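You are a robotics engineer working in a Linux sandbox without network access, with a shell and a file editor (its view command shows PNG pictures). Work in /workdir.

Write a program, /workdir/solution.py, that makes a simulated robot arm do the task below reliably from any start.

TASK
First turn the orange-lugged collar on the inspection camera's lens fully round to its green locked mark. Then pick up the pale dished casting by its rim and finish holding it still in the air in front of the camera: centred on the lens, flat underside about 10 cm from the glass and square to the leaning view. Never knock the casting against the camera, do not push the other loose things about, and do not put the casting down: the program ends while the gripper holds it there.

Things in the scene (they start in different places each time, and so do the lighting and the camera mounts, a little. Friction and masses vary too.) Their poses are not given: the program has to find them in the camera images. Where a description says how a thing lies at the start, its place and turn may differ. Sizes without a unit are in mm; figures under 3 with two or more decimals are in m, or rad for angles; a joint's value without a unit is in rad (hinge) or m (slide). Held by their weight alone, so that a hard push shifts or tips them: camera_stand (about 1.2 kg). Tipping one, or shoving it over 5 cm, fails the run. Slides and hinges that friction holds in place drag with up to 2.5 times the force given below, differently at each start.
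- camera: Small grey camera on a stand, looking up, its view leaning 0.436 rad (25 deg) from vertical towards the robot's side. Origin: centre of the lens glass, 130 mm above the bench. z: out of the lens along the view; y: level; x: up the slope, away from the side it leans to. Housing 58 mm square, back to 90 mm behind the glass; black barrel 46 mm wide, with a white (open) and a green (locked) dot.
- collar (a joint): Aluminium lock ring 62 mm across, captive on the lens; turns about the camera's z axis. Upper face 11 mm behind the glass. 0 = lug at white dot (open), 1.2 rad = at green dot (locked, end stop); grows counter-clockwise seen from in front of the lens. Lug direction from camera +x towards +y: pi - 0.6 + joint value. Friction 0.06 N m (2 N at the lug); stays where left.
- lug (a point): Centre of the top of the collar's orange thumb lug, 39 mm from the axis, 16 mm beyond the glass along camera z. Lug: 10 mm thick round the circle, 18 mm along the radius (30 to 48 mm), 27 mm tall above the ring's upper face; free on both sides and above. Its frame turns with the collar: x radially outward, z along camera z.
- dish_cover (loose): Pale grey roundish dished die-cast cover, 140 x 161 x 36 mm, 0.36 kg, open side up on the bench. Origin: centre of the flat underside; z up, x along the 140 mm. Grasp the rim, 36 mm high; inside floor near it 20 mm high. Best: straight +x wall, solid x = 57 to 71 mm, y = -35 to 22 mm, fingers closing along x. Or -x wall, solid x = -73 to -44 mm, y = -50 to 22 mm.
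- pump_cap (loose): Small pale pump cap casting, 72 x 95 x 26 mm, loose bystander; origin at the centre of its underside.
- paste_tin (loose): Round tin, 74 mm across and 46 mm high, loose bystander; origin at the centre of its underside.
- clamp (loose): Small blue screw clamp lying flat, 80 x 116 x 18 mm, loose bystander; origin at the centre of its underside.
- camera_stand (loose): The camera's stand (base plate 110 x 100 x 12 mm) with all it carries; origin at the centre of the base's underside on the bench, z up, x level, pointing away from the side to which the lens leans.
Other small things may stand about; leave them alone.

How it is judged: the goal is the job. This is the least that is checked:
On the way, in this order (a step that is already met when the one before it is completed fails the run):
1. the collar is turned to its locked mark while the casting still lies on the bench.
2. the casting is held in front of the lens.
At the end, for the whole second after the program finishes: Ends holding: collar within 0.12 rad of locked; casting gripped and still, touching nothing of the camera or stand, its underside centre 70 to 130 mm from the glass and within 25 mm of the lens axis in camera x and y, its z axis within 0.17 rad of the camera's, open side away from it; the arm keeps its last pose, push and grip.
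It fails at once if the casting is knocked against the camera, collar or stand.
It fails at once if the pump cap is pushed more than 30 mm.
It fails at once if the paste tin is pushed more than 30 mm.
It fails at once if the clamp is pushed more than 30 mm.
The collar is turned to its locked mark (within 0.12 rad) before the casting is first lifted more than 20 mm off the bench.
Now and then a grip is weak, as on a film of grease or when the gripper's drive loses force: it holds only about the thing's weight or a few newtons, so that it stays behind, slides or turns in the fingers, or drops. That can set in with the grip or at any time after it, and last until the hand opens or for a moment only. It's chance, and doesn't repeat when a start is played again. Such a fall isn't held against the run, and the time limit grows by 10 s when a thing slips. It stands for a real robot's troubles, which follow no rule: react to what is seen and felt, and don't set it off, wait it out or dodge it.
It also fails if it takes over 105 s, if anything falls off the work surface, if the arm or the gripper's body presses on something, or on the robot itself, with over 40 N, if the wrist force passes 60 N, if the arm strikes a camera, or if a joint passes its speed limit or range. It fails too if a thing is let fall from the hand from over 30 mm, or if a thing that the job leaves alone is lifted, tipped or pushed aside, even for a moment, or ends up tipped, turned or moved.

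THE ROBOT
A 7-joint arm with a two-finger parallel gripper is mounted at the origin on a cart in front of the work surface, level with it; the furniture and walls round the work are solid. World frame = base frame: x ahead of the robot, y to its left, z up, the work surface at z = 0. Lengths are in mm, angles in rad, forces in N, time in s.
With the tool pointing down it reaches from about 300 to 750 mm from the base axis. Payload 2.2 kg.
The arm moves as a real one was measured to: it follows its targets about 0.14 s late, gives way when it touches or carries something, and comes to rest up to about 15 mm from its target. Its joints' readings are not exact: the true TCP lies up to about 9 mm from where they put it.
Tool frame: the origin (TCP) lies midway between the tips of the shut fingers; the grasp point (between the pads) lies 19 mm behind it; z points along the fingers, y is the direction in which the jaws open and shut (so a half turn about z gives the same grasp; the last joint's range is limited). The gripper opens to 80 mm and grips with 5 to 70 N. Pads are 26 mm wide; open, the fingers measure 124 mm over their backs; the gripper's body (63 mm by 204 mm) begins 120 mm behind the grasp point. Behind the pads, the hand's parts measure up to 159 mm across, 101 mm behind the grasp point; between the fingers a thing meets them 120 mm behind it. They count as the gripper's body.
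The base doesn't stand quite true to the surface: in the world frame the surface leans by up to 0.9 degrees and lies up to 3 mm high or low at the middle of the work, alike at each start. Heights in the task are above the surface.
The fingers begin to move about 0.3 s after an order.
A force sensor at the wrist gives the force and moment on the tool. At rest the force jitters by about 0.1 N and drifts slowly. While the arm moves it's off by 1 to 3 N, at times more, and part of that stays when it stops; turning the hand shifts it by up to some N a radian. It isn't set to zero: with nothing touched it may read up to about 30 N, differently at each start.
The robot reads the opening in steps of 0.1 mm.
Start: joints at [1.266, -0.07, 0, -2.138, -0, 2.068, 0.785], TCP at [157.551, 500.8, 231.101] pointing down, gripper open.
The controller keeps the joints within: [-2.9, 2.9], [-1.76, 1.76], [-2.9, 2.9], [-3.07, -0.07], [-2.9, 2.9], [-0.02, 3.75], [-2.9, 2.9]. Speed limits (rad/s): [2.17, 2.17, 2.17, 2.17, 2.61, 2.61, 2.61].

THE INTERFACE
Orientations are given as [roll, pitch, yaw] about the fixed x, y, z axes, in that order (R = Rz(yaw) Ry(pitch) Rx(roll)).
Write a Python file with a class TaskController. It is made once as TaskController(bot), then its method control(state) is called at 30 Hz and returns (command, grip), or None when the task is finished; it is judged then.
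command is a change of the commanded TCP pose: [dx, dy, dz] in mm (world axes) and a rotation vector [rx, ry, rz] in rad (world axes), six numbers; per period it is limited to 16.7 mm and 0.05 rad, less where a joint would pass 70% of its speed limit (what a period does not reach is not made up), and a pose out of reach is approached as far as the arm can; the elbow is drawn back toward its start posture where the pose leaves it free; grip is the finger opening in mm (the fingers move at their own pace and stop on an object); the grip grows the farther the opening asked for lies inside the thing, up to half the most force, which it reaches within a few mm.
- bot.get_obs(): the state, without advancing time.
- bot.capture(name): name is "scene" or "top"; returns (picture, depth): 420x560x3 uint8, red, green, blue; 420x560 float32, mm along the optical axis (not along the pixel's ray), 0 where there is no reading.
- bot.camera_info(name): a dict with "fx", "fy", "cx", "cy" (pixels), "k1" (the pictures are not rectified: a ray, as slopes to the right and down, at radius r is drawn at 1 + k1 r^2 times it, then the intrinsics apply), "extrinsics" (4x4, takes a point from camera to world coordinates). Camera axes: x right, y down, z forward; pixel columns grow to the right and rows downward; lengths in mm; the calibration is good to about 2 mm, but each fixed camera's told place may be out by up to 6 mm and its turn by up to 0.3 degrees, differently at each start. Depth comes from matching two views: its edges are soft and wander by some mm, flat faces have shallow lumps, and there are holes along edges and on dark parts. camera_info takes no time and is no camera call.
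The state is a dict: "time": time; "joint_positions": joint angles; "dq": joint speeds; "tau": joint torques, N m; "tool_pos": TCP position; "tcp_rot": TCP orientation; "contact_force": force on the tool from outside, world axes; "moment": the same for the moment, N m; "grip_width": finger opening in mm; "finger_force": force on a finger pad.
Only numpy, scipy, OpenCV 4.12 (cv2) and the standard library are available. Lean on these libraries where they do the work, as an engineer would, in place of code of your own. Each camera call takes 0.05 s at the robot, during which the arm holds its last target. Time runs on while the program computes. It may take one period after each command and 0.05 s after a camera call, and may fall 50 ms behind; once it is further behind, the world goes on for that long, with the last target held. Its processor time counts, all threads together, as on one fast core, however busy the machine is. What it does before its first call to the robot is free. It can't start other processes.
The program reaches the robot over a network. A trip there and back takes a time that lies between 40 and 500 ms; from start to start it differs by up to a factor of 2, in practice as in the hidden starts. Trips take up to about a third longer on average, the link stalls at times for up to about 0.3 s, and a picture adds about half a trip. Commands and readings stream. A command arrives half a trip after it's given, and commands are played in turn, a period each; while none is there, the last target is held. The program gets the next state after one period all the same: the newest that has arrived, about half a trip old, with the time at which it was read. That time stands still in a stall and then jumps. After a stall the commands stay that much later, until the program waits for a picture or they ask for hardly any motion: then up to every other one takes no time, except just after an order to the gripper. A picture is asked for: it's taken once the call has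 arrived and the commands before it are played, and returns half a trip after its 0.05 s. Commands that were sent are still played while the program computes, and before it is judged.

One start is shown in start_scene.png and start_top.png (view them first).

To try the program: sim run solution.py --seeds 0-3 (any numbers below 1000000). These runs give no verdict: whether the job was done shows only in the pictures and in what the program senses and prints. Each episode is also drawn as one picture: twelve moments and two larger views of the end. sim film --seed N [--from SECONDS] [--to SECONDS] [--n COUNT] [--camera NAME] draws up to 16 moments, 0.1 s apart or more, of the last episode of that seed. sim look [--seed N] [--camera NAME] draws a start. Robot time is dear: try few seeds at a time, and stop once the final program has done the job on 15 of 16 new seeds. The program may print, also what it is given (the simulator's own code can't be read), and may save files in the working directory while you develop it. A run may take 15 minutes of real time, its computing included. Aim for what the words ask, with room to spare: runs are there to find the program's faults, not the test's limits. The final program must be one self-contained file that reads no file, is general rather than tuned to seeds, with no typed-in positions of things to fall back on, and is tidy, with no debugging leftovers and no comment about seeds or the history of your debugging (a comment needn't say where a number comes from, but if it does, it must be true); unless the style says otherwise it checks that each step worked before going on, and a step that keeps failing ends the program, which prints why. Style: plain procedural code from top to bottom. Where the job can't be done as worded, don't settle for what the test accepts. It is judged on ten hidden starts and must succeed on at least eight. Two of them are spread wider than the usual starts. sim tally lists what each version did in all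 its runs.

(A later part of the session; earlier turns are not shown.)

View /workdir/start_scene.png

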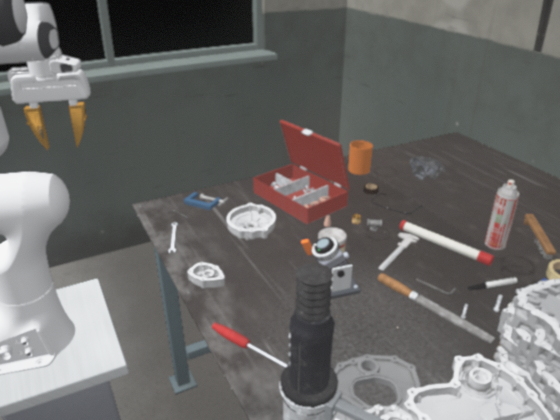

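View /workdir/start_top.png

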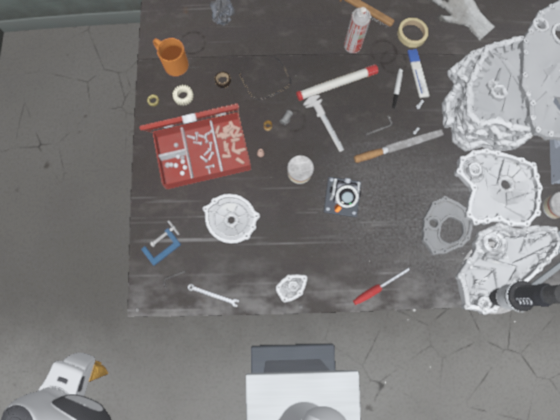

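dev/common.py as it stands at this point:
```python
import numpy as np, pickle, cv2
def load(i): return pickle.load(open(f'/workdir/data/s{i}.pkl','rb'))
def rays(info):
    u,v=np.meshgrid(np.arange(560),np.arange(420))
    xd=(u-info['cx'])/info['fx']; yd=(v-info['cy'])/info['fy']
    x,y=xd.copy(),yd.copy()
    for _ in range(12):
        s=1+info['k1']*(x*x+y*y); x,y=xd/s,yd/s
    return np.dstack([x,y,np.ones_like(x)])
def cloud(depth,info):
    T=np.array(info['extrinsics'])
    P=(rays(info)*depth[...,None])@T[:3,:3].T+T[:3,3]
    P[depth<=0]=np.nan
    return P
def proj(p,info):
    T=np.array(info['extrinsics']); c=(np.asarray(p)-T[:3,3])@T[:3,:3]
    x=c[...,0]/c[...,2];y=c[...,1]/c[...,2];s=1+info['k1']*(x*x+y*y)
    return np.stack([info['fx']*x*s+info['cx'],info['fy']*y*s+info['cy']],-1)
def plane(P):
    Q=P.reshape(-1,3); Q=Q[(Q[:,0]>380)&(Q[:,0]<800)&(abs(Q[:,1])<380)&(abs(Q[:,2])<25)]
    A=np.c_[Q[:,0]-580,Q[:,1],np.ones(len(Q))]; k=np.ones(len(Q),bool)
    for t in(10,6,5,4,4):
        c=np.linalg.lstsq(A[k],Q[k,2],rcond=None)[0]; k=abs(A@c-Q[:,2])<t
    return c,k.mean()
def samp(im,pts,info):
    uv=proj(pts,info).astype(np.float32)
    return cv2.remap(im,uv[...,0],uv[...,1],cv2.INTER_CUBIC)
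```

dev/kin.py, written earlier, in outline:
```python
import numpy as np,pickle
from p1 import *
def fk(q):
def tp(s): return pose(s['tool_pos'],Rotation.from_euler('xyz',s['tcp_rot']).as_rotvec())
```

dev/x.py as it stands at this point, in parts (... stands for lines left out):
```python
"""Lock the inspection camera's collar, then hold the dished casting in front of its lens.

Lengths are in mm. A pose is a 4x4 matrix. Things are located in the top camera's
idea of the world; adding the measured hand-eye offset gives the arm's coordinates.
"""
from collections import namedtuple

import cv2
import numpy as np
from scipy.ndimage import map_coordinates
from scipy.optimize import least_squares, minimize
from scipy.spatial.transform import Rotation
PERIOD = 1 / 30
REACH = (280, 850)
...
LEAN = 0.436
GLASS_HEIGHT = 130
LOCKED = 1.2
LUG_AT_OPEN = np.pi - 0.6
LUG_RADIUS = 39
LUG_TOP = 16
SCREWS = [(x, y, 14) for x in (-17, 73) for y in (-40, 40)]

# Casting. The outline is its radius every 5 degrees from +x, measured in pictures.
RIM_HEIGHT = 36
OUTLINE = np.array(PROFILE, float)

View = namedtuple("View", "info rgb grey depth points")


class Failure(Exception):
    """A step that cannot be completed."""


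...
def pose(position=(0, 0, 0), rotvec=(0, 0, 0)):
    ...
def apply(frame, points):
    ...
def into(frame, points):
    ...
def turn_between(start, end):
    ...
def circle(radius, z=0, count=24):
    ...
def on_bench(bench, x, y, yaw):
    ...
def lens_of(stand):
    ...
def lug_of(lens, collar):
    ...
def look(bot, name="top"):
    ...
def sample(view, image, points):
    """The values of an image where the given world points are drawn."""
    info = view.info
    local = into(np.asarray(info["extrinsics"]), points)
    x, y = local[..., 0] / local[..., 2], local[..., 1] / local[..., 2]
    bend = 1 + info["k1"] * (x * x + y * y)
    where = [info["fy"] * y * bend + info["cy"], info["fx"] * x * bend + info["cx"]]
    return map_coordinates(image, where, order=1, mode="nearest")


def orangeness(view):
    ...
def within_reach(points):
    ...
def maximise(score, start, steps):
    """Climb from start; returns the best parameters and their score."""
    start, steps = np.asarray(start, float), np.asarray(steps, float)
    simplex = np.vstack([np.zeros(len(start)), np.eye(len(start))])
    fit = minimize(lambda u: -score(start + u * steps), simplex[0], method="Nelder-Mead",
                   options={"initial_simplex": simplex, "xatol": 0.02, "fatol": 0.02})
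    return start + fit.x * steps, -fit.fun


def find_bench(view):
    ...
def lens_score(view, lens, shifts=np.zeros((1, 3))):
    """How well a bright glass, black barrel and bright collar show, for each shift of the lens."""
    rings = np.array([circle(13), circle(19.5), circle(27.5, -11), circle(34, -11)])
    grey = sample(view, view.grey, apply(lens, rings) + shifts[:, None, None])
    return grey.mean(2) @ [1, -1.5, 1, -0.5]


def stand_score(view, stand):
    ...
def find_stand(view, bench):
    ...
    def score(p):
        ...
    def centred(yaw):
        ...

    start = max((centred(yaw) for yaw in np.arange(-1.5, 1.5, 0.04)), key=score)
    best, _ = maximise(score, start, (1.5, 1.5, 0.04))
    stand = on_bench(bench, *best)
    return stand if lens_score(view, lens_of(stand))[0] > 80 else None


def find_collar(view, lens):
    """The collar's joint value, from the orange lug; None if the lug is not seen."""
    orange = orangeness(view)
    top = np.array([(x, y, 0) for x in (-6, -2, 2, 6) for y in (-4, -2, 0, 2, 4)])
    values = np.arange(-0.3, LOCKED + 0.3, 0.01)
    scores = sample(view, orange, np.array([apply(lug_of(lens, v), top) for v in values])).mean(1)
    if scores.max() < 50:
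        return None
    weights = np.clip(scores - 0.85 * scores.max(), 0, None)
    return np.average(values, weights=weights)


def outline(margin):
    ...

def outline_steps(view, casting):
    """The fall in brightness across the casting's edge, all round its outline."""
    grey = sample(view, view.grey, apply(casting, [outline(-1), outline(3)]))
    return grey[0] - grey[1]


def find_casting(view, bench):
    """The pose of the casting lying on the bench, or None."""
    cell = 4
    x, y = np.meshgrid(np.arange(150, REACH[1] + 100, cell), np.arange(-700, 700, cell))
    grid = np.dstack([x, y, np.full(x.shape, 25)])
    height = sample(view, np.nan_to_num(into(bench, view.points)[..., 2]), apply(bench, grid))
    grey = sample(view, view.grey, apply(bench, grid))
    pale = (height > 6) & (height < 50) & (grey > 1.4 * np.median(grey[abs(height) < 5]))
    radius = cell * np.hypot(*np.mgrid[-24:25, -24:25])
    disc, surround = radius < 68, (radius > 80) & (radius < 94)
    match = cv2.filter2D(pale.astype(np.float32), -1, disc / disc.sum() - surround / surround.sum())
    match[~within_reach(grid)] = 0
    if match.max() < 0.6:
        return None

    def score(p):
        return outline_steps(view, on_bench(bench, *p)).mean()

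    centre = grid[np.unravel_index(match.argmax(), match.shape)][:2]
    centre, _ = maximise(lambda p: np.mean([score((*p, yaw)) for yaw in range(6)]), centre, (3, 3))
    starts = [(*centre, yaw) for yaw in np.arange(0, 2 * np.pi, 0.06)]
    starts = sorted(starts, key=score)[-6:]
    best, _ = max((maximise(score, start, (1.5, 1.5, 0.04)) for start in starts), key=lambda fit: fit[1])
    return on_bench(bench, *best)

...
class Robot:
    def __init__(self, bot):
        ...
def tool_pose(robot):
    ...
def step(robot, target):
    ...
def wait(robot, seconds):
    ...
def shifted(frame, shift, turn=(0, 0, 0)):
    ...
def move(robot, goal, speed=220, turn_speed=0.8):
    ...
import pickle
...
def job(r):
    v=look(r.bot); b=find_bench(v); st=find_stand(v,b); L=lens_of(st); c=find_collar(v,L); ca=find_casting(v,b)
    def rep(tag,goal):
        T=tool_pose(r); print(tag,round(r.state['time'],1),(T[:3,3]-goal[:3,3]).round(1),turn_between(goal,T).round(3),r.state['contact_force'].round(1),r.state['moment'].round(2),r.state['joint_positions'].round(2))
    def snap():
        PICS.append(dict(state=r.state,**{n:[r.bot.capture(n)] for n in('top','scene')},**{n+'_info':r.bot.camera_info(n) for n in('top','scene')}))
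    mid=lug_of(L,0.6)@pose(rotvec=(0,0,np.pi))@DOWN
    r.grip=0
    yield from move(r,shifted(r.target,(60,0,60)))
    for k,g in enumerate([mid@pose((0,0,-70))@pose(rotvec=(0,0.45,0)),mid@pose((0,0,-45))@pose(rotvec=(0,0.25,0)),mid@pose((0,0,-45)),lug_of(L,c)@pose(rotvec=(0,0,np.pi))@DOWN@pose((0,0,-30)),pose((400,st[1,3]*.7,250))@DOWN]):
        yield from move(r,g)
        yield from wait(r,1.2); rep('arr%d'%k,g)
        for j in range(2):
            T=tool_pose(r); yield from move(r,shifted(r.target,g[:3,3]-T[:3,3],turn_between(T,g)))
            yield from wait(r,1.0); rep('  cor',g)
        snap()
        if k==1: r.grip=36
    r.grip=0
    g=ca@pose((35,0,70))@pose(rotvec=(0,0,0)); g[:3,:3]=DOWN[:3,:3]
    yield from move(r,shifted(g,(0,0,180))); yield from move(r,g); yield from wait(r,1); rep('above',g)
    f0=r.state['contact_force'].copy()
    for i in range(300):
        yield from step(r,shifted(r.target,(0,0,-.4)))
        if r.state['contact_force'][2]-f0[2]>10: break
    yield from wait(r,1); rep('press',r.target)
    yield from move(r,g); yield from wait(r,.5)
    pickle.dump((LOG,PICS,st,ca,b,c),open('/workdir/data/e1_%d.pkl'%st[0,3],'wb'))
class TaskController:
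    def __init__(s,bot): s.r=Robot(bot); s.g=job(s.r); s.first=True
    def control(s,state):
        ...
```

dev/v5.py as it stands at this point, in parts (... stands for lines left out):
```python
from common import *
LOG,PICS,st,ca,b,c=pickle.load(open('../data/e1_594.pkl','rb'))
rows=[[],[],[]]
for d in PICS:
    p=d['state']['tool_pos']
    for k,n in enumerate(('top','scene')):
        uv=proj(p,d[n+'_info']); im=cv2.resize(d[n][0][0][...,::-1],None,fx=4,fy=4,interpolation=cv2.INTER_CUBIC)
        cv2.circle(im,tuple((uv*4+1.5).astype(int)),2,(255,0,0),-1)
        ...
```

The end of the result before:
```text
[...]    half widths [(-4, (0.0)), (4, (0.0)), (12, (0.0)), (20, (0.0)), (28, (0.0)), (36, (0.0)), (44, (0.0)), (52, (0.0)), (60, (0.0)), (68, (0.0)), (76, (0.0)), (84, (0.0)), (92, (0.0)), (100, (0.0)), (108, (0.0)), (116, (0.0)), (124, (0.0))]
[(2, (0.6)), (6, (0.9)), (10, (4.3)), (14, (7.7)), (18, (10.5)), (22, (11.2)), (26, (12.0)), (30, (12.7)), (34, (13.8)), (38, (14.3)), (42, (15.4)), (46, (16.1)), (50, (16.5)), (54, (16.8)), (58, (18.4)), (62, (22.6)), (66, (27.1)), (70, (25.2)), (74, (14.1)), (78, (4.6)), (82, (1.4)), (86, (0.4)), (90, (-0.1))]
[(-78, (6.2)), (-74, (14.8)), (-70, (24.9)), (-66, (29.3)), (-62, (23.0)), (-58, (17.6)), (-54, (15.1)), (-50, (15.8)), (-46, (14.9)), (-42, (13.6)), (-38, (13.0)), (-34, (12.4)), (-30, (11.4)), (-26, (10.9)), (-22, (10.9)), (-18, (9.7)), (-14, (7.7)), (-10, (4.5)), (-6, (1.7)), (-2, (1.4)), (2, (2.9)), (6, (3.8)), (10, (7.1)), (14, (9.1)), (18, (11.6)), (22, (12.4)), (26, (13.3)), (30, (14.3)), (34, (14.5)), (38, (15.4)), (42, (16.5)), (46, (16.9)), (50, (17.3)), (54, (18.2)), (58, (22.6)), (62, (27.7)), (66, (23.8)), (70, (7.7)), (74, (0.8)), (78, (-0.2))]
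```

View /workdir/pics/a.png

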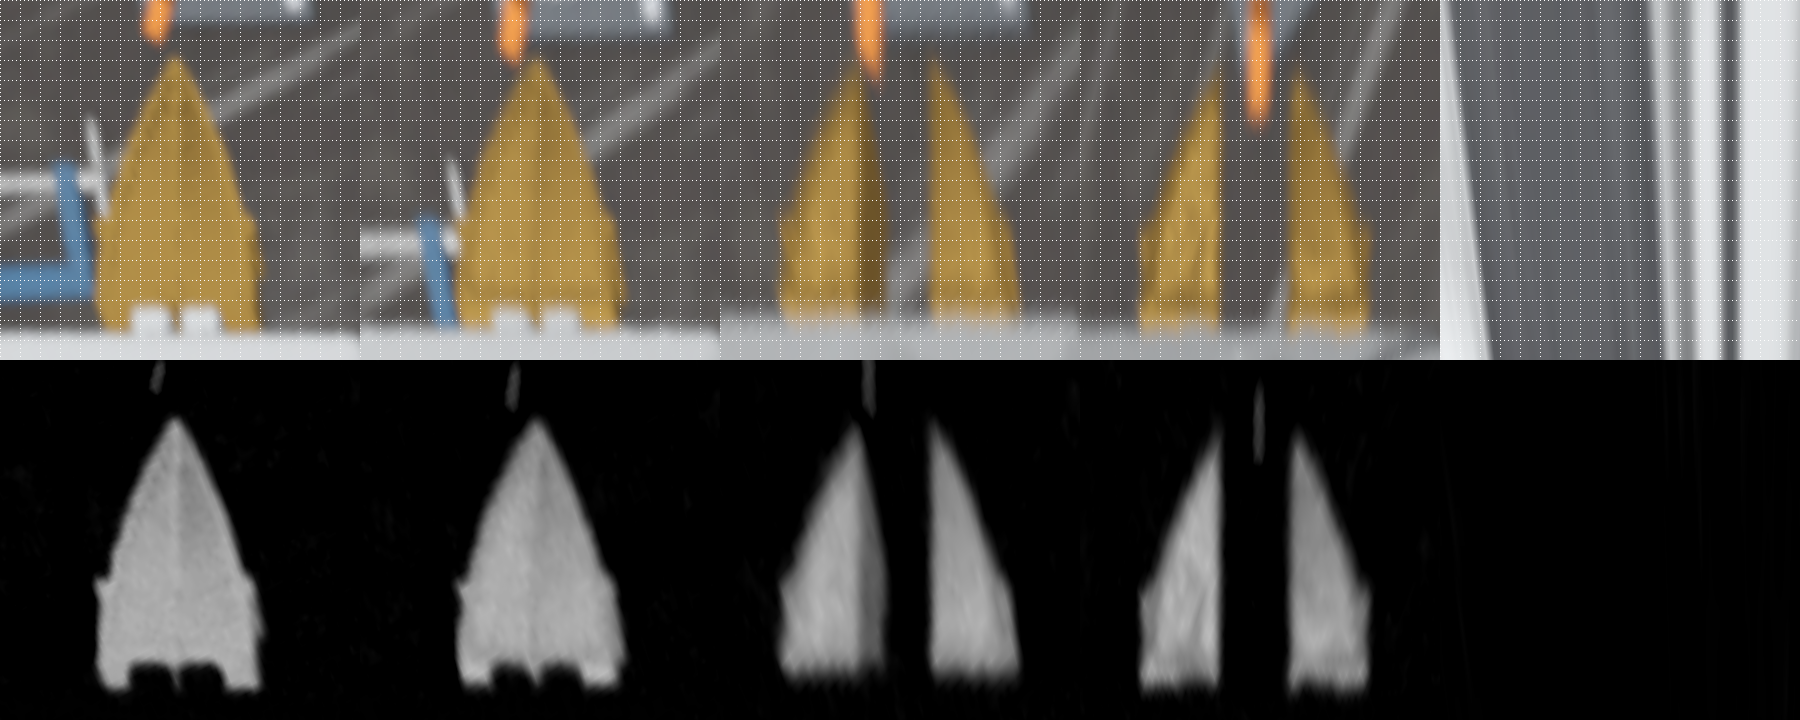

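```bash
cd /workdir; cat > solution.py <<'E'
"""Lock the inspection camera's collar, then hold the dished casting in front of its lens.

Lengths are in mm and a pose is a 4x4 matrix. All poses are in the world as the top camera
sees it; the arm's readings are brought into it by an offset measured on the hand itself.
Steps that take time are generators, which yield one command per control period.
"""
from collections import namedtuple
from types import SimpleNamespace

import cv2
import numpy as np
from scipy.ndimage import map_coordinates
from scipy.optimize import least_squares, minimize
from scipy.spatial.transform import Rotation

PERIOD = 1 / 30
REACH = (280, 850)
TRAVEL_HEIGHT = 235

# The inspection camera. The stand's frame lies on the bench, straight below the glass.
LEAN = 0.436
GLASS_HEIGHT = 130
LOCKED = 1.2
LUG_AT_OPEN = np.pi - 0.6
LUG_RADIUS = 39
LUG_TOP = 16
LUG_THICKNESS = 10
SCREWS = [(x, y, 14) for x in (-17, 73) for y in (-40, 40)]
HOLD_DISTANCE = 100

# The casting. OUTLINE is its radius every 5 degrees from +x, measured in pictures.
RIM_HEIGHT = 36
FLOOR_HEIGHT = 20
OUTLINE = np.array([
    69, 69, 70, 70, 70, 71, 71, 71, 72, 72, 73, 73, 73, 74, 74, 76, 79, 77,
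    75, 77, 81, 87, 85, 77, 75, 74, 74, 73, 73, 73, 73, 72, 72, 72, 72, 71,
    71, 71, 71, 71, 72, 72, 72, 72, 72, 72, 73, 73, 73, 73, 74, 77, 78, 75,
    74, 74, 75, 77, 75, 73, 74, 77, 82, 82, 77, 72, 70, 70, 70, 70, 70, 70])
Wall = namedtuple("Wall", "x y thickness")
WALLS = [Wall(63, -3, 14), Wall(-58, -5, 29)]

# The hand, by distance behind the fingertips.
FINGER_SHAPE = np.array([(0, 1.5), (20, 12), (44, 22.5), (68, 31), (84, 37), (120, 39)])
PAD_HALF_WIDTH = 13
WRIST_CAP = 393

View = namedtuple("View", "info rgb grey depth points")


class Failure(Exception):
    """A step did not work."""


# ---------------------------------------------------------------- geometry

def pose(position=(0, 0, 0), rotvec=(0, 0, 0)):
    result = np.eye(4)
    result[:3, :3] = Rotation.from_rotvec(rotvec).as_matrix()
    result[:3, 3] = position
    return result


def spin(angle):
    return pose(rotvec=(0, 0, angle))


DOWN = pose(rotvec=(np.pi, 0, 0))


def shifted(frame, shift, turn=(0, 0, 0)):
    """A pose moved along, and turned on the spot about, the world's axes."""
    result = pose(rotvec=turn) @ frame
    result[:3, 3] = frame[:3, 3] + shift
    return result


def difference(start, end):
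    """The shift and turn that take one pose to another."""
    return end[:3, 3] - start[:3, 3], Rotation.from_matrix(end[:3, :3] @ start[:3, :3].T).as_rotvec()


def apply(frame, points):
    return np.asarray(points) @ frame[:3, :3].T + frame[:3, 3]


def into(frame, points):
    return (np.asarray(points) - frame[:3, 3]) @ frame[:3, :3]


def tilt_between(a, b):
    return np.arccos(np.clip(a[:3, 2] @ b[:3, 2], -1, 1))


def yaw_from_radial(frame):
    """How far a pose's x axis is turned from pointing away from the robot's base."""
    return np.angle(complex(*frame[:2, 0]) / complex(*frame[:2, 3]))


def circle(radius, z=0, count=24):
    angle = np.linspace(0, 2 * np.pi, count, endpoint=False)
    return np.c_[radius * np.cos(angle), radius * np.sin(angle), np.full(count, z)]


def on_plane(frame, x, y, yaw):
    return frame @ pose((x, y, 0), (0, 0, yaw))


def lens_of(stand):
    return stand @ pose((0, 0, GLASS_HEIGHT), (0, -LEAN, 0))


def lug_of(lens, collar):
    return lens @ spin(LUG_AT_OPEN + collar) @ pose((LUG_RADIUS, 0, LUG_TOP))


def within_reach(points):
    radius = np.hypot(points[..., 0], points[..., 1])
    return (radius > REACH[0]) & (radius < REACH[1]) & (points[..., 0] > 0)


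# ---------------------------------------------------------------- vision

def look(bot):
    """Take a top picture and turn its depth into world points (NaN where there is no reading)."""
    rgb, depth = bot.capture("top")
    info = bot.camera_info("top")
    matrix = np.array([[info["fx"], 0, info["cx"]], [0, info["fy"], info["cy"]], [0, 0, 1]])
    pixels = np.indices(depth.shape, np.float32)[::-1].reshape(2, -1).T
    slopes = cv2.undistortPoints(pixels[:, None], matrix, np.array([info["k1"], 0, 0, 0]))
    rays = np.dstack([slopes.reshape(*depth.shape, 2), np.ones(depth.shape)])
    depth = np.where(depth > 0, depth, np.nan)
    points = apply(np.asarray(info["extrinsics"]), rays * depth[..., None])
    rgb = rgb.astype(np.float32)
    return View(info, rgb, rgb.mean(2), depth, points)


def eye_of(view):
    return np.asarray(view.info["extrinsics"])[:3, 3]


def sample(view, image, points):
    """The values of an image where the given world points are drawn."""
    info = view.info
    local = into(np.asarray(info["extrinsics"]), points)
    x, y = local[..., 0] / local[..., 2], local[..., 1] / local[..., 2]
    bend = 1 + info["k1"] * (x * x + y * y)
    where = [info["fy"] * y * bend + info["cy"], info["fx"] * x * bend + info["cx"]]
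    return map_coordinates(image, where, order=1, mode="nearest")


def yellowness(view):
    """High on the fingers, low on grey things and on the redder lug."""
    red, green, blue = np.moveaxis(view.rgb, 2, 0)
    return (green - blue) - 0.8 * abs(red - green)


def maximise(score, start, steps):
    """Climb from start; returns the best parameters and their score."""
    start, steps = np.asarray(start, float), np.asarray(steps, float)
    simplex = np.vstack([np.zeros(len(start)), np.eye(len(start))])
    fit = minimize(lambda u: -score(start + u * steps), simplex[0], method="Nelder-Mead",
                   options={"initial_simplex": simplex, "xatol": 0.02, "fatol": 0.02})
    return start + fit.x * steps, -fit.fun


def fit_plane(points):
    """The pose, close to the identity, whose xy plane passes through most of the points."""
    terms = np.c_[points[:, :2], np.ones(len(points))]
    slope_x, slope_y, height = least_squares(
        lambda c: terms @ c - points[:, 2], [0, 0, np.median(points[:, 2])],
        loss="cauchy", f_scale=3, x_scale=[0.02, 0.02, 5]).x
    return pose((0, 0, height), np.arctan([slope_y, -slope_x, 0]))


def find_bench(view):
    points = view.points[::3, ::3].reshape(-1, 3)
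    return fit_plane(points[within_reach(points) & (abs(points[:, 2]) < 30)])


def lens_score(view, lens, shifts=((0, 0, 0),)):
    """How well a bright glass, black barrel and bright collar show, for each shift of the lens."""
    rings = np.array([circle(13), circle(19.5), circle(27.5, -11), circle(34, -11)])
    grey = sample(view, view.grey, apply(lens, rings) + np.asarray(shifts)[:, None, None])
    return grey.mean(2) @ [1, -1.5, 1, -0.5]


def stand_score(view, stand):
    """The lens's score plus what fixes the yaw: base screws, side plates and the green dot."""
    lens = lens_of(stand)
    spots = np.array(SCREWS)[:, None] + np.vstack([circle(2, 0, 8), circle(7.5, 0, 8)])
    grey = sample(view, view.grey, apply(stand, spots))
    screws = np.sum(grey[:, :8].mean(1) - np.median(grey[:, 8:], axis=1))
    edges = [[(x, y + side, 88) for x in range(14, 56, 6) for y in (-35, 35)] for side in (-6, 0, 6)]
    plates = sample(view, view.grey, apply(stand, edges)).mean(1) @ [-0.5, 1, -0.5]
    dot = apply(lens @ spin(LUG_AT_OPEN + LOCKED), [(19.5, 0, 0)])
    green = sample(view, view.rgb[..., 1], dot) - sample(view, view.rgb[..., 0], dot)
    return lens_score(view, lens)[0] + 0.25 * screws + 0.3 * plates + 0.5 * green[0]


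def find_lens(view, bench):
    """The pose of the inspection camera."""
    points = into(bench, view.points.reshape(-1, 3))
    spots = points[within_reach(points) & (abs(points[:, 2] - GLASS_HEIGHT) < 15)] * [1, 1, 0]
    if len(spots) == 0:
        raise Failure("nothing as tall as the inspection camera is in view")
    x, y, _ = spots[np.argmax(lens_score(view, lens_of(bench), spots @ bench[:3, :3].T))]

    def score(p):
        return stand_score(view, on_plane(bench, *p))

    starts = sorted(((x, y, yaw) for yaw in np.arange(-1.5, 1.5, 0.06)), key=score)[-3:]
    best, _ = max((maximise(score, start, (1.5, 1.5, 0.04)) for start in starts), key=lambda fit: fit[1])
    lens = lens_of(on_plane(bench, *best))
    if lens_score(view, lens)[0] < 80:
        raise Failure("the inspection camera's lens is not in view")
    return lens


def find_collar(view, lens):
    """The collar's joint value, from the lug's top, which is its brightest orange face."""
    orange = np.minimum(view.rgb[..., 0], 2.5 * (view.rgb[..., 0] - view.rgb[..., 2]))
    top = [(x, y, 0) for x in (-6, -2, 2, 6) for y in (-4, -2, 0, 2, 4)]
    values = np.arange(-0.3, LOCKED + 0.3, 0.01)
    scores = sample(view, orange, np.array([apply(lug_of(lens, v), top) for v in values])).mean(1)
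    if scores.max() < 100:
        raise Failure("the collar's lug is not in view")
    return np.average(values, weights=np.clip(scores - 0.93 * scores.max(), 0, None))


def outline(margin):
    return circle(OUTLINE + margin, RIM_HEIGHT - 1, len(OUTLINE))


def edge_contrast(view, casting):
    """The fall in brightness across the casting's edge, all round its outline."""
    inside, outside = sample(view, view.grey, apply(casting, [outline(-1), outline(3)]))
    return inside - outside


def above_floor(view, casting):
    """The seen points in the casting's frame, with z counted from its dished floor."""
    points = into(casting, view.points)
    points[..., 2] -= 7.5 + 0.18 * np.hypot(points[..., 0], points[..., 1]) + 0.02 * points[..., 0]
    return points


def floor_points(view, casting, margin):
    points = above_floor(view, casting)
    radius = np.hypot(points[..., 0], points[..., 1])
    return points[(radius > 18) & (radius < 54) & (abs(points[..., 2]) < margin) & (yellowness(view) < 15)]


def find_casting(view, bench):
    """The pose of the casting lying on the bench, open side up."""
    cell = 4
    x, y = np.meshgrid(np.arange(150, REACH[1] + 100, cell), np.arange(-700, 700, cell))
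    grid = np.dstack([x, y, np.full(x.shape, 25)])
    height = sample(view, np.nan_to_num(into(bench, view.points)[..., 2]), apply(bench, grid))
    grey = sample(view, view.grey, apply(bench, grid))
    pale = (height > 6) & (height < 50) & (grey > 1.4 * np.median(grey[abs(height) < 5]))
    radius = cell * np.hypot(*np.mgrid[-24:25, -24:25])
    disc, surround = radius < 68, (radius > 80) & (radius < 94)
    match = cv2.filter2D(pale.astype(np.float32), -1, disc / disc.sum() - surround / surround.sum())
    match[~within_reach(grid)] = 0
    if match.max() < 0.55:
        raise Failure("the casting is not seen lying on the bench")

    def score(p):
        return edge_contrast(view, on_plane(bench, *p)).mean()

    centre = grid[np.unravel_index(match.argmax(), match.shape)][:2]
    centre, _ = maximise(lambda p: sum(score((*p, yaw)) for yaw in range(6)), centre, (3, 3))
    starts = sorted(((*centre, yaw) for yaw in np.arange(0, 2 * np.pi, 0.06)), key=score)[-6:]
    best, _ = max((maximise(score, start, (1.5, 1.5, 0.04)) for start in starts), key=lambda fit: fit[1])
    casting = on_plane(bench, *best)
    floor = floor_points(view, casting, 8)
    if len(floor) < 400:
        raise Failure("the casting does not lie flat with its open side up")
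    return casting


def find_held_casting(view, casting):
    """Refine the pose of the casting in the hand: its tilt from depth, the rest from its outline."""
    for margin in (35, 15, 8):
        floor = floor_points(view, casting, margin)
        if len(floor) < 200:
            raise Failure("the casting is not where the hand should hold it")
        casting = casting @ fit_plane(floor)
        hand = (into(casting, view.points)[..., 2] > RIM_HEIGHT + 25) | (yellowness(view) > 20)
        hand = cv2.dilate(hand.astype(np.float32), np.ones((9, 9)))
        seen = sample(view, hand, apply(casting, outline(0))) == 0
        if seen.sum() < 15:
            raise Failure("the hand hides the casting")
        best, contrast = maximise(lambda p: edge_contrast(view, on_plane(casting, *p))[seen].mean(),
                                  (0, 0, 0), (3, 3, 0.04))
        casting = on_plane(casting, *best)
    if contrast < 30:
        raise Failure("the casting's outline is not where the hand should hold it")
    return casting


def find_hand(view, tool, opening):
    """How far the hand is seen from the pose the arm reports.

    The flat cap on the wrist gives the error along the tool, the fingers' outline the rest.
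    """
    points = into(tool, view.points)
    on_cap = (np.hypot(points[..., 0], points[..., 1]) < 18) & (abs(points[..., 2] + WRIST_CAP) < 30)
    if on_cap.sum() < 30:
        raise Failure("the wrist is not in view")
    along = np.median(points[on_cap][:, 2]) + WRIST_CAP
    tool = tool @ pose((0, 0, along))

    cell, half, search = 0.5, 140, 56
    eye = into(tool, eye_of(view))
    template = np.full((2 * half + 1, 2 * half + 1), -1, np.float32)

    def draw(corners, value):
        corners = np.array(corners)
        flat = eye[:2] + (corners[:, :2] - eye[:2]) * eye[2] / (eye[2] - corners[:, 2:])
        cv2.fillConvexPoly(template, cv2.convexHull(np.round(flat / cell + half).astype(np.int32)), value)

    for side in (-1, 1):
        draw([(x, side * (opening / 2 + y), -behind) for behind, thickness in FINGER_SHAPE
              for x in (-PAD_HALF_WIDTH, PAD_HALF_WIDTH) for y in (0, thickness)], 1)
    draw([(x, y, z) for x in (-60, 60) for y in (-150, 150) for z in (-260, -400)]
         + [(x, y, -139) for x in (-26, 26) for y in (-150, 150)], 0)
    steps = cell * np.arange(-half - search, half + search + 1)
    x, y = np.meshgrid(steps, steps)
    yellow = np.clip(sample(view, yellowness(view), apply(tool, np.dstack([x, y, 0 * x]))) / 36, 0, 1)
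    match = cv2.matchTemplate(yellow.astype(np.float32), template, cv2.TM_CCORR)
    _, peak, _, where = cv2.minMaxLoc(match)
    if peak < 0.5 * np.sum(template > 0):
        raise Failure("the fingers are not in view")
    return tool[:3, :3] @ [*(cell * (np.array(where) - search)), along]


# ---------------------------------------------------------------- motion

def tool_pose(robot):
    rotvec = Rotation.from_euler("xyz", robot.state["tcp_rot"]).as_rotvec()
    return pose(robot.state["tool_pos"] + robot.offset, rotvec)


def step(robot, aim):
    """Spend one period moving the commanded pose on to aim."""
    command = np.concatenate(difference(robot.aim, aim))
    robot.aim = aim
    robot.state = yield command, robot.grip
    if robot.held_width is not None and abs(robot.state["grip_width"] - robot.held_width) > 4:
        robot.held_width = None
        raise Failure("the casting slipped in the fingers")


def rest(robot, at_least=0.8):
    """Wait for the arm to stand still; further moves count from where it then is."""
    poses = {}
    for count in range(round(3 / PERIOD)):
        yield from step(robot, robot.aim)
        poses[robot.state["time"]] = tool_pose(robot)
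        if count * PERIOD >= at_least and len(poses) > 6:
            shift, turn = difference(list(poses.values())[-7], tool_pose(robot))
            if np.linalg.norm(shift) < 0.4 and np.linalg.norm(turn) < 0.003:
                break
    robot.aim = tool_pose(robot)


def ramp(seconds):
    """Shares from 0 to 1, one per period, that start and stop gently."""
    return 0.5 - 0.5 * np.cos(np.linspace(0, np.pi, round(seconds / PERIOD) + 1)[1:])


def move(robot, goal, speed=200, turn_speed=0.7):
    start = robot.aim
    shift, turn = difference(start, goal)
    for share in ramp(0.25 + max(np.linalg.norm(shift) / speed, np.linalg.norm(turn) / turn_speed)):
        yield from step(robot, shifted(start, share * shift, share * turn))


def reach(robot, goal, tolerance, speed=200):
    """Move to a pose and correct until the arm really is there."""
    for attempt in range(4):
        yield from move(robot, goal, speed)
        yield from rest(robot)
        shift, turn = difference(robot.aim, goal)
        error = max(np.linalg.norm(shift), 100 * np.linalg.norm(turn))
        if error < tolerance:
            return
    if error > tolerance + 8:
        raise Failure("the arm cannot reach the pose it needs")


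def feel_down(robot, distance, force, speed=12):
    """Creep along the fingers until they touch something or have gone the distance."""
    start, untouched = robot.aim, robot.state["contact_force"]
    axis = start[:3, 2]
    for travel in np.arange(0, distance + 25, speed * PERIOD):
        yield from step(robot, shifted(start, travel * axis))
        pushed_back = (untouched - robot.state["contact_force"]) @ axis
        if pushed_back > force or into(start, tool_pose(robot)[:3, 3])[2] > distance:
            break
    yield from move(robot, shifted(robot.aim, -0.5 * speed * axis))
    yield from rest(robot)


def set_grip(robot, opening):
    """Order an opening and wait until the fingers have stopped; returns the opening reached."""
    robot.grip = opening
    widths = {}
    for count in range(round(3 / PERIOD)):
        yield from step(robot, robot.aim)
        widths[robot.state["time"]] = robot.state["grip_width"]
        if count * PERIOD > 1.2 and np.ptp(list(widths.values())[-6:]) < 0.25:
            break
    return robot.state["grip_width"]


def overhead(tool):
    """The pose at travel height above a tool pose, drawn in to where the arm has room."""
    x, y = tool[:2, 3] * min(1, 660 / np.hypot(*tool[:2, 3]))
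    return shifted(tool, (x, y, TRAVEL_HEIGHT) - tool[:3, 3])


# ---------------------------------------------------------------- the collar

def lug_grasp(lens, collar, back=0):
    """The tool pose with the pads on either side of the lug, or that far back from it.

    Of the two ways round, this takes the one that leaves the last joint room to turn.
    """
    way_round = 0 if yaw_from_radial(lens) < -0.35 else np.pi
    return lug_of(lens, collar) @ pose((1, 0, back - 17)) @ spin(way_round) @ DOWN


def measure_hand(robot, view, lens):
    """Show the fingers to the top camera close to the lens, and correct the arm's readings."""
    goal = lug_grasp(lens, LOCKED / 2, 70)
    towards_robot = -lens[:3, 0] * [1, 1, 0]
    for _ in range(15):
        sight = eye_of(view) - goal[:3, 3]
        if sight @ lens[:3, 0] > 0.27 * np.linalg.norm(sight):
            break
        goal = shifted(goal, 10 * towards_robot)
    robot.grip = 40
    yield from move(robot, shifted(goal, (0, 0, TRAVEL_HEIGHT - goal[2, 3])))
    yield from reach(robot, goal, 15)
    view = look(robot.bot)
    yield from rest(robot, 0)
    robot.offset = find_hand(view, tool_pose(robot), robot.state["grip_width"])
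    robot.aim = tool_pose(robot)


def sweep(robot, lens, start, end):
    """Carry the gripped lug round the lens axis, steering out the arm's drift off the circle."""
    first, trim = lug_grasp(lens, start), np.zeros(3)
    robot.aim = first
    for share in np.r_[ramp(1.5 + 4 * abs(end - start)), np.ones(15)]:
        tool = tool_pose(robot)
        turned = difference(first, tool)[1] @ lens[:3, 2]
        drift = tool[:3, 3] - lug_grasp(lens, start + turned)[:3, 3]
        trim = np.clip(trim - 0.9 * PERIOD * drift, -15, 15)
        yield from step(robot, shifted(lug_grasp(lens, start + share * (end - start)), trim))
    yield from rest(robot, 0.3)


def turn_lug(robot, lens, collar):
    """Grip the lug and twist it to the end stop; a mere push could tip the light stand."""
    yield from reach(robot, lug_grasp(lens, collar, 35), 4)
    try:
        yield from reach(robot, lug_grasp(lens, collar), 2, speed=40)
        width = yield from set_grip(robot, 0)
        if abs(width - LUG_THICKNESS) > 5:
            raise Failure("the fingers missed the lug")
        yield from sweep(robot, lens, collar, LOCKED + 0.05)
    except Failure as failure:
        print("Letting go of the lug:", failure)
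    yield from set_grip(robot, 40)
    yield from move(robot, robot.aim @ pose((0, 0, -70)), speed=80)


def lock_collar(robot, bench, lens, collar, casting):
    """Turn the collar until a picture shows it locked; returns the lens's pose afterwards."""
    side = np.sign(into(lens, casting[:3, 3])[1])
    for attempt in range(3):
        yield from turn_lug(robot, lens, collar)
        yield from reach(robot, shifted(lug_grasp(lens, LOCKED / 2, 100), 150 * side * lens[:3, 1]), 25)
        view = look(robot.bot)
        lens = find_lens(view, bench)
        collar = find_collar(view, lens)
        print(f"Collar at {collar:.2f} rad.")
        if collar > LOCKED - 0.07:
            return lens
        yield from move(robot, lug_grasp(lens, collar, 80))
    raise Failure("the collar does not reach its locked mark")


# ---------------------------------------------------------------- the casting

def rim_grasp(casting, wall):
    """The tool pose astride a wall with the fingertips on the floor, the easier way round."""
    options = [casting @ pose((wall.x, wall.y, FLOOR_HEIGHT)) @ spin(turn) @ DOWN
               for turn in (np.pi / 2, -np.pi / 2)]
    return min(options, key=lambda tool: abs(yaw_from_radial(tool) - 0.2))


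def clearance(view, casting, tool, opening):
    """The gap between the open hand at a pose, or above it, and everything but the casting."""
    points = view.points.reshape(-1, 3)
    local = into(casting, points)
    x, y, z = into(tool, points[(np.hypot(local[:, 0], local[:, 1]) > 92) & (local[:, 2] < 300)]).T
    behind = -z
    half_x = np.where(behind < 115, PAD_HALF_WIDTH, 32)
    half_y = np.where(behind < 115, opening / 2 + np.interp(behind, *FINGER_SHAPE.T), 102)
    gaps = np.maximum(abs(x) - half_x, abs(y) - half_y)[behind > -5]
    return np.sort(gaps)[3]


def choose_wall(view, casting):
    """The straight wall, unless it is cramped or out of reach and the other is better off."""
    def room(wall):
        tool = rim_grasp(casting, wall)
        radius = np.hypot(*tool[:2, 3])
        return min(clearance(view, casting, tool, wall.thickness + 26), 785 - radius, radius - 310, 12)

    wall = max(WALLS, key=room)
    if room(wall) < 0:
        raise Failure("there is no room to grasp the casting's rim")
    return wall


def grasp_rim(robot, casting, wall):
    """Set the fingers astride the wall, down on the casting's floor, and grip."""
    tool = rim_grasp(casting, wall)
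    robot.grip = wall.thickness + 26
    yield from move(robot, overhead(tool))
    yield from move(robot, tool @ pose((0, 0, -55)))
    yield from rest(robot)
    yield from reach(robot, tool @ pose((0, 0, -24)), 3, speed=60)
    yield from feel_down(robot, 26, force=2.5)
    if into(casting, robot.aim[:3, 3])[2] > FLOOR_HEIGHT + 8:
        raise Failure("the fingers came down on top of the rim")
    width = yield from set_grip(robot, 0)
    if not 4 < width < wall.thickness + 8:
        raise Failure("the fingers missed the rim")
    yield from rest(robot, 0)
    robot.held_width = width


def hold_pose(lens, in_hand):
    """The casting's pose in front of the lens, spun so that the hand is beside it and at ease."""
    spin_in_hand = in_hand @ DOWN
    hand_yaw = np.arctan2(spin_in_hand[1, 0], spin_in_hand[0, 0])
    return lens @ pose((0, 0, HOLD_DISTANCE)) @ spin(-0.5 * yaw_from_radial(lens) - hand_yaw)


def check_in_hand(robot, in_hand, gripped):
    """Look at the casting; returns its pose in the tool's frame."""
    view = look(robot.bot)
    yield from rest(robot, 0)
    in_hand = np.linalg.inv(robot.aim) @ find_held_casting(view, robot.aim @ in_hand)
    if tilt_between(in_hand, gripped) > 0.35:
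        raise Failure("the casting hangs askew in the fingers")
    return in_hand


def present(robot, lens, casting):
    """Lift the gripped casting and bring it to the lens, until a picture shows it in place."""
    gripped = in_hand = np.linalg.inv(robot.aim) @ casting
    hold = hold_pose(lens, in_hand)
    yield from move(robot, shifted(robot.aim, (0, 0, 70)), speed=70)
    lifted = shifted(hold, overhead(casting)[:3, 3] - hold[:3, 3])
    yield from move(robot, shifted(robot.aim, (0, 0, 60)))
    yield from reach(robot, lifted @ np.linalg.inv(in_hand), 30)
    in_hand = yield from check_in_hand(robot, in_hand, gripped)
    yield from move(robot, hold @ pose((0, 0, 30)) @ np.linalg.inv(in_hand))
    for attempt in range(4):
        yield from reach(robot, hold @ np.linalg.inv(in_hand), 4, speed=60)
        in_hand = yield from check_in_hand(robot, in_hand, gripped)
        held = robot.aim @ in_hand
        error, tilt = into(hold, held[:3, 3]), tilt_between(hold, held)
        print(f"Casting {np.linalg.norm(error):.1f} mm and {tilt:.3f} rad from its place.")
        if np.linalg.norm(error) < 8 and tilt < 0.06:
            return
    raise Failure("the casting does not stay in place in front of the lens")


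def let_go(robot, tool):
    """After a failed try, leave the casting on the bench and free the hand."""
    robot.held_width = None
    yield from rest(robot)
    if robot.state["grip_width"] > 3 and robot.grip == 0 and robot.aim[2, 3] > tool[2, 3] + 10:
        yield from move(robot, shifted(robot.aim, (0, 0, 30)))
        yield from move(robot, overhead(tool))
        yield from reach(robot, tool @ pose((0, 0, -70)), 10)
        yield from feel_down(robot, 70, force=12, speed=25)
    yield from set_grip(robot, 50)
    yield from move(robot, shifted(robot.aim, (0, 0, 60)))
    yield from move(robot, overhead(robot.aim))


# ---------------------------------------------------------------- the job

def do_job(robot):
    parked = robot.aim
    view = look(robot.bot)
    bench = find_bench(view)
    lens = find_lens(view, bench)
    collar = find_collar(view, lens)
    casting = find_casting(view, bench)

    yield from measure_hand(robot, view, lens)
    lens = yield from lock_collar(robot, bench, lens, collar, casting)

    for attempt in range(3):
        wall = choose_wall(view, casting)
        try:
            yield from grasp_rim(robot, casting, wall)
            yield from present(robot, lens, casting)
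            return
        except Failure as failure:
            print("Trying again:", failure)
        yield from let_go(robot, rim_grasp(casting, wall))
        yield from reach(robot, parked, 30, speed=300)
        view = look(robot.bot)
        lens = find_lens(view, bench)
        casting = find_casting(view, bench)
    raise Failure("the casting could not be held in three tries")


class TaskController:
    def __init__(self, bot):
        robot = SimpleNamespace(bot=bot, state=bot.get_obs(), offset=np.zeros(3), grip=80, held_width=None)
        robot.aim = tool_pose(robot)
        self.job = do_job(robot)
        self.started = False

    def control(self, state):
        try:
            command = self.job.send(state if self.started else None)
        except StopIteration:
            print("Done: the collar is locked and the casting is held in front of the lens.")
            return None
        except Failure as failure:
            print("Giving up:", failure)
            return None
        self.started = True
        return command
E
cat > dev/wrap.py <<'E'

# ======== dev wrapper
import pickle
LOG=[];PICS=[];EV=[];R=[None]
def _t(): return round(R[0].state['time'],1) if R[0] else 0
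def _f(x):
    if isinstance(x,np.ndarray) and x.shape==(4,4): return '%s yaw %.3f'%(x[:3,3].round(1),np.arctan2(x[1,0],x[0,0]))
    return str(np.round(x,3)) if isinstance(x,(np.ndarray,float)) else str(x)
def _w(n):
    f=globals()[n]
    def g(*a,**k):
        r=f(*a,**k); print('  ',_t(),n,_f(r)); EV.append((n,len(LOG),r)); return r
    globals()[n]=g
for n in('find_lens','find_collar','find_casting','find_hand','choose_wall'): _w(n)
def _g(n):
    f=globals()[n]
    def g(robot,*a,**k):
        R[0]=robot; i=len(LOG); r=yield from f(robot,*a,**k); EV.append((n,i,len(LOG),a)); s=robot.state; x=''
        if n=='check_in_hand': x='inhand %s tilt %s'%(r[:3,3].round(1),r[:2,2].round(3))
        if n=='sweep':
            F=np.array([l[0]['contact_force'] for l in LOG[i:]]);x='dFmax %s'%abs(F-F[0]).max(0).round(1)
        if n=='grasp_rim': x='at %s'%into(a[0],robot.aim[:3,3]).round(1)
        print('  ',_t(),n,x,'w %.1f ff %.1f'%(s['grip_width'],s['finger_force']),'q',s['joint_positions'].round(1)); return r
    globals()[n]=g
for n in('measure_hand','sweep','grasp_rim','check_in_hand','let_go'): _g(n)
_look=look
def look(bot):
    v=_look(bot); PICS.append((len(LOG),v.info,v.rgb.astype(np.uint8),np.nan_to_num(v.depth),bot.get_obs())); return v
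_TC=TaskController
class TaskController(_TC):
    def control(s,state):
        c=_TC.control(s,state)
        LOG.append((state,R[0].aim if R[0] else None,R[0].offset if R[0] else None,c))
        if c is None or len(LOG)%300==0:
            pickle.dump((LOG,PICS,EV),open('/workdir/data/r_%.2f.pkl'%PICS[0][1]['extrinsics'][0][3],'wb'))
        if c is None:
            Q=np.array([l[0]['joint_positions'] for l in LOG]); print('   tag %.2f'%PICS[0][1]['extrinsics'][0][3],'qmin',Q.min(0).round(2),'qmax',Q.max(0).round(2))
        return c
E
cat > dev/go.sh <<'E'
cd /workdir; cat solution.py $2 dev/wrap.py > dev/x.py; sim run dev/x.py --seeds $1
E
cd dev; cat > t2.py <<'E'
import sys; sys.path.insert(0,'..')
from common import load,pickle
from kin import tp
from solution import *
class B:
    def __init__(s,d,k=0): s.d=d;s.k=k
    def capture(s,n): return s.d[n][s.k]
    def camera_info(s,n): return s.d[n+'_info']
LOG,PICS,st,ca,b,c=pickle.load(open('../data/e1_594.pkl','rb'))
for d in PICS[:4]:
    print(find_hand(look(B(d)),tp(d['state']),d['state']['grip_width']).round(1))
for i in range(8):
    v=look(B(load(i)));b=find_bench(v);L=find_lens(v,b);c=find_casting(v,b)
    h=find_held_casting(v,c@pose((5,-4,6),(.1,.1,.05)))
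    print(i,L[:3,3].round(1),round(np.arctan2(L[1,0],L[0,0]),3),round(find_collar(v,L),3),len(floor_points(v,c,8)),np.round(np.concatenate(difference(c,h)),3),[round(clearance(v,c,rim_grasp(c,w),w.thickness+26)) for w in WALLS],choose_wall(v,c))
E
python3 t2.py
```

```text
[ 2.7  2.2 -3.4]
[ 1.8  2.  -2.9]
[ 1.   3.4 -3.1]
[ 0.3  3.9 -3.6]
0 [595.1 215.6 133.1] -0.348 0.061 880 [-0.313 -0.59  -0.48  -0.015  0.013 -0.008] [103, 58] Wall(x=63, y=-3, thickness=14)
1 [ 554.9 -120.9  125.1] 0.308 0.142 950 [ 0.397  0.699 -0.152  0.023 -0.012 -0.001] [57, 76] Wall(x=63, y=-3, thickness=14)
2 [573.6 257.  128.4] -0.291 0.232 872 [-0.477 -1.262  1.379 -0.05   0.007  0.008] [69, 106] Wall(x=63, y=-3, thickness=14)
3 [ 560.5 -220.8  131.9] 0.06 0.447 919 [ 0.434  0.178 -0.999  0.002 -0.01  -0.001] [44, 116] Wall(x=63, y=-3, thickness=14)
4 [509.6 198.6 122.8] -0.306 0.433 929 [-0.139  1.114 -0.753  0.037  0.008  0.003] [59, 92] Wall(x=63, y=-3, thickness=14)
5 [ 580.4 -229.2  122.9] -0.14 0.118 858 [-0.718 -0.132  0.892 -0.005  0.018  0.005] [93, 24] Wall(x=63, y=-3, thickness=14)
6 [524.6 262.5 126.7] -0.098 0.073 889 [-0.304 -0.664 -0.949 -0.016  0.014 -0.003] [102, 89] Wall(x=63, y=-3, thickness=14)
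7 [598.8 -33.8 128.2] -0.184 0.077 977 [ 0.38  -0.339  0.571 -0.01  -0.013 -0.001] [98, 91] Wall(x=63, y=-3, thickness=14)
```

```bash
cd /workdir; python3 - <<'E'
s=open('solution.py').read()
def rep(a,b):
    global s
    assert s.count(a)==1,a
    s=s.replace(a,b)
rep('''def move(robot, goal, speed=200, turn_speed=0.7):
    start = robot.aim
    shift, turn = difference(start, goal)
    for share in ramp(0.25 + max(np.linalg.norm(shift) / speed, np.linalg.norm(turn) / turn_speed)):
        yield from step(robot, shifted(start, share * shift, share * turn))
''','''def unwound_yaw(tool):
    """The tool's yaw, counted so that it wraps where the last joint cannot go."""
    middle = np.arctan2(tool[1, 3], tool[0, 3]) + np.pi / 4
    return middle + np.angle(complex(*tool[:2, 0]) * np.exp(-1j * middle))


def move(robot, goal, speed=200):
    """Go to a pose in a straight line, twisting the way round that the last joint allows."""
    start = robot.aim
    twist = unwound_yaw(start) - unwound_yaw(goal)
    shift, swing = difference(start @ spin(twist), goal)
    seconds = max(np.linalg.norm(shift) / speed, np.linalg.norm(swing) / 0.4, abs(twist) / 0.75)
    for share in ramp(0.25 + seconds):
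        yield from step(robot, shifted(start @ spin(share * twist), share * shift, share * swing))
''')
rep('min(1, 660 /','min(1, 720 /')
rep('785 - radius','780 - radius')
rep('< -0.35 else','< -0.4 else')
rep('''    spin_in_hand = in_hand @ DOWN
    hand_yaw = np.arctan2(spin_in_hand[1, 0], spin_in_hand[0, 0])
    return lens @ pose((0, 0, HOLD_DISTANCE)) @ spin(-0.5 * yaw_from_radial(lens) - hand_yaw)''','''    yaw_in_hand = np.angle(complex(*(DOWN @ in_hand)[:2, 0]))
    return lens @ pose((0, 0, HOLD_DISTANCE)) @ spin(yaw_in_hand - 0.5 * yaw_from_radial(lens))''')
rep('''    yield from move(robot, shifted(robot.aim, (0, 0, 70)), speed=70)
    lifted = shifted(hold, overhead(casting)[:3, 3] - hold[:3, 3])
    yield from move(robot, shifted(robot.aim, (0, 0, 60)))
''','''    yield from move(robot, overhead(robot.aim), speed=120)
    lifted = shifted(hold, overhead(casting)[:3, 3] - hold[:3, 3])
''')
open('solution.py','w').write(s)
E
bash dev/go.sh 0,5
```

```text
seed 0: ran (68.48 s, 0.76 s of it while the program computed)
  peaks (forces smoothed over 0.04 s; joint_speed as a share of its limit): {'wrist_N': 5.97, 'joint_speed': 0.45}
  printed:
       0 find_lens [595.1 215.6 133.1] yaw -0.348
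       0 find_collar 0.061
       0 find_casting [712.8 -35.1   2.8] yaw 2.756
       5.5 find_hand [ 0.639  3.449 -2.514]
       5.5 measure_hand  w 40.0 ff 0.0 q [ 0.7  0.  -0.2 -2.3 -0.6  2.5 -1.1]
       18.8 sweep dFmax [3.5 7.2 4. ] w 7.5 ff 35.1 q [ 0.5  0.1 -0.1 -2.3 -0.7  2.7 -1.7]
       23.8 find_lens [598.4 213.1 133. ] yaw -0.243
       23.8 find_collar 1.125
    Collar at 1.13 rad.
       36.0 sweep dFmax [1.2 0.9 1.2] w 7.5 ff 35.0 q [ 0.4  0.1 -0.1 -2.4 -0.7  2.7 -1.8]
       40.9 find_lens [599.6 211.  133. ] yaw -0.198
       40.9 find_collar 1.18
    Collar at 1.18 rad.
       40.9 choose_wall Wall(x=63, y=-3, thickness=14)
       54.4 grasp_rim at [63.  -4.9 15.7] w 12.0 ff 35.0 q [-0.   0.6 -0.  -1.8  0.   2.4 -0.4]
       59.9 check_in_hand inhand [-9.9 60.8 18.5] tilt [0.03  0.011] w 12.0 ff 35.1 q [ 0.1  0.2 -0.1 -2.  -0.2  2.6  0.9]
       66.9 check_in_hand inhand [-9.8 63.8 18.3] tilt [0.033 0.   ] w 12.0 ff 35.1 q [ 0.5 -0.   0.1 -2.2 -0.5  2.5  1.6]
    Casting 3.5 mm and 0.008 rad from its place.
    Done: the collar is locked and the casting is held in front of the lens.
       tag 368.33 qmin [-0.01 -0.43 -0.3  -2.69 -0.68  1.94 -1.85] qmax [ 1.27  0.58  0.19 -1.61  0.01  2.74  1.58]
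seed 5: ran (62.52 s, 0.53 s of it while the program computed)
  peaks (forces smoothed over 0.04 s; joint_speed as a share of its limit): {'wrist_N': 5.1, 'joint_speed': 0.57}
  printed:
       0 find_lens [ 580.4 -229.2  122.9] yaw -0.140
       0 find_collar 0.118
       0 find_casting [643.4  89.2  -8.5] yaw -3.086
       8.5 find_hand [ -0.947   2.658 -12.75 ]
       8.5 measure_hand  w 40.0 ff 0.0 q [-0.  -0.2 -0.4 -2.6  0.1  2.8  0.3]
       24.0 sweep dFmax [2.9 2.6 3.1] w 7.6 ff 35.0 q [-0.5  0.1  0.1 -2.4  0.5  2.9 -0.6]
       29.3 find_lens [ 580.3 -228.1  122.9] yaw -0.117
       29.3 find_collar 1.214
    Collar at 1.21 rad.
       29.3 choose_wall Wall(x=63, y=-3, thickness=14)
       45.3 grasp_rim at [62.1 -1.1 15.8] w 12.0 ff 35.0 q [ 0.1  0.4  0.  -2.1 -0.   2.5 -0.7]
       52.2 check_in_hand inhand [-6.  61.9 18.1] tilt [-0.033 -0.012] w 12.0 ff 35.1 q [ 0.3  0.1 -0.  -2.  -0.2  2.5  1.4]
       60.6 check_in_hand inhand [-4.2 59.8 18.7] tilt [-0.036  0.046] w 12.0 ff 35.1 q [-0.2 -0.2 -0.1 -2.4  0.1  2.6  0.6]
    Casting 3.6 mm and 0.056 rad from its place.
    Done: the collar is locked and the casting is held in front of the lens.
       tag 343.59 qmin [-0.51 -0.81 -0.6  -2.81 -0.45  2.   -0.69] qmax [ 1.27  0.42  0.35 -1.87  0.48  2.95  1.45]
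seed 0 drawn, picture: /workdir/pics/film_12_0.png
seed 5 drawn, picture: /workdir/pics/film_12_5.png
2 run
```

View /workdir/pics/film_12_0.png

```bash
cd /workdir/dev; cat > a1.py <<'E'
import sys,pickle; sys.path.insert(0,'..')
from solution import *
from kin import tp
np.set_printoptions(suppress=True,linewidth=200)
for tag in sys.argv[1:]:
    LOG,PICS,EV=pickle.load(open(f'../data/r_{tag}.pkl','rb'))
    for e in EV:
        if e[0]=='sweep':
            _,i,j,(L,a,b)=e; first=lug_grasp(L,a); s0=LOG[i-55][0]; print(tag,'sweep',a)
            for k in range(i-55,j+70,9):
                s,aim,off,c=LOG[k]; T=shifted(tp(s),off); t=a+difference(first,T)[1]@L[:3,2]; G=lug_of(L,t)
                dF=s['contact_force']-s0['contact_force']; dM=s['moment']-s0['moment']
                print(k-i,round(s['time'],1),'aim %.2f ang %.3f'%(a+difference(first,aim)[1]@L[:3,2],t),'drift',((T[:3,3]-lug_grasp(L,t)[:3,3])@G[:3,:3]).round(1),'tilt',(T[:3,2]@L[:3,:2]).round(3),'F',(dF@G[:3,:3]).round(1),'M',(dM@G[:3,:3]).round(2),round(s['grip_width'],1))
            break
E
python3 a1.py 368.33 343.59
```

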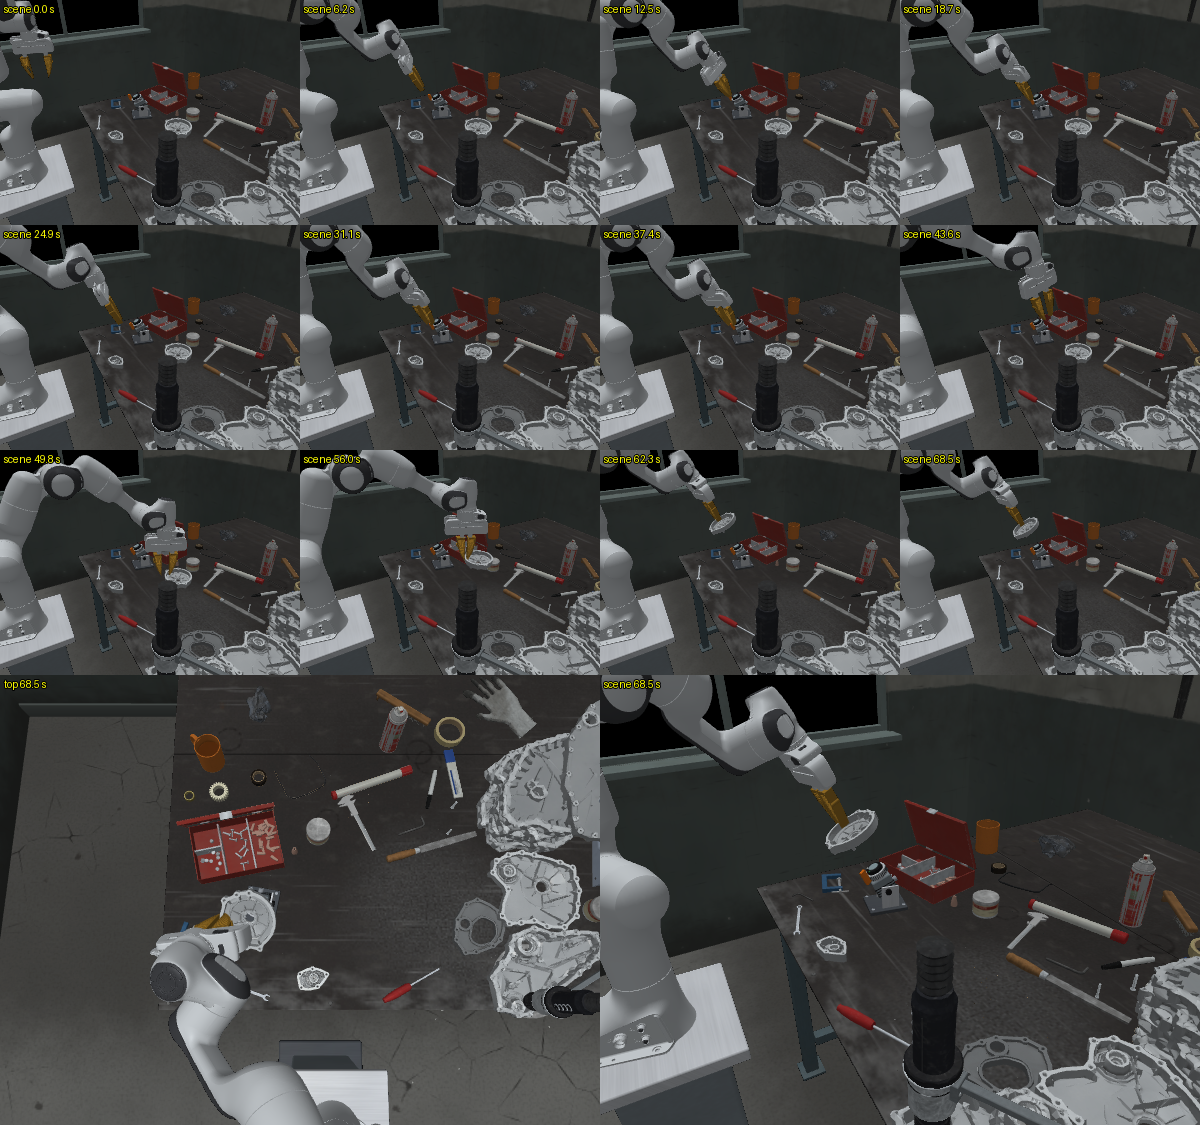

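```text
Traceback (most recent call last):
  File "/workdir/dev/a1.py", line 6, in <module>
    LOG,PICS,EV=pickle.load(open(f'../data/r_{tag}.pkl','rb'))
                ~~~~~~~~~~~^^^^^^^^^^^^^^^^^^^^^^^^^^^^^^^^^^^
ModuleNotFoundError: No module named 'program'
```

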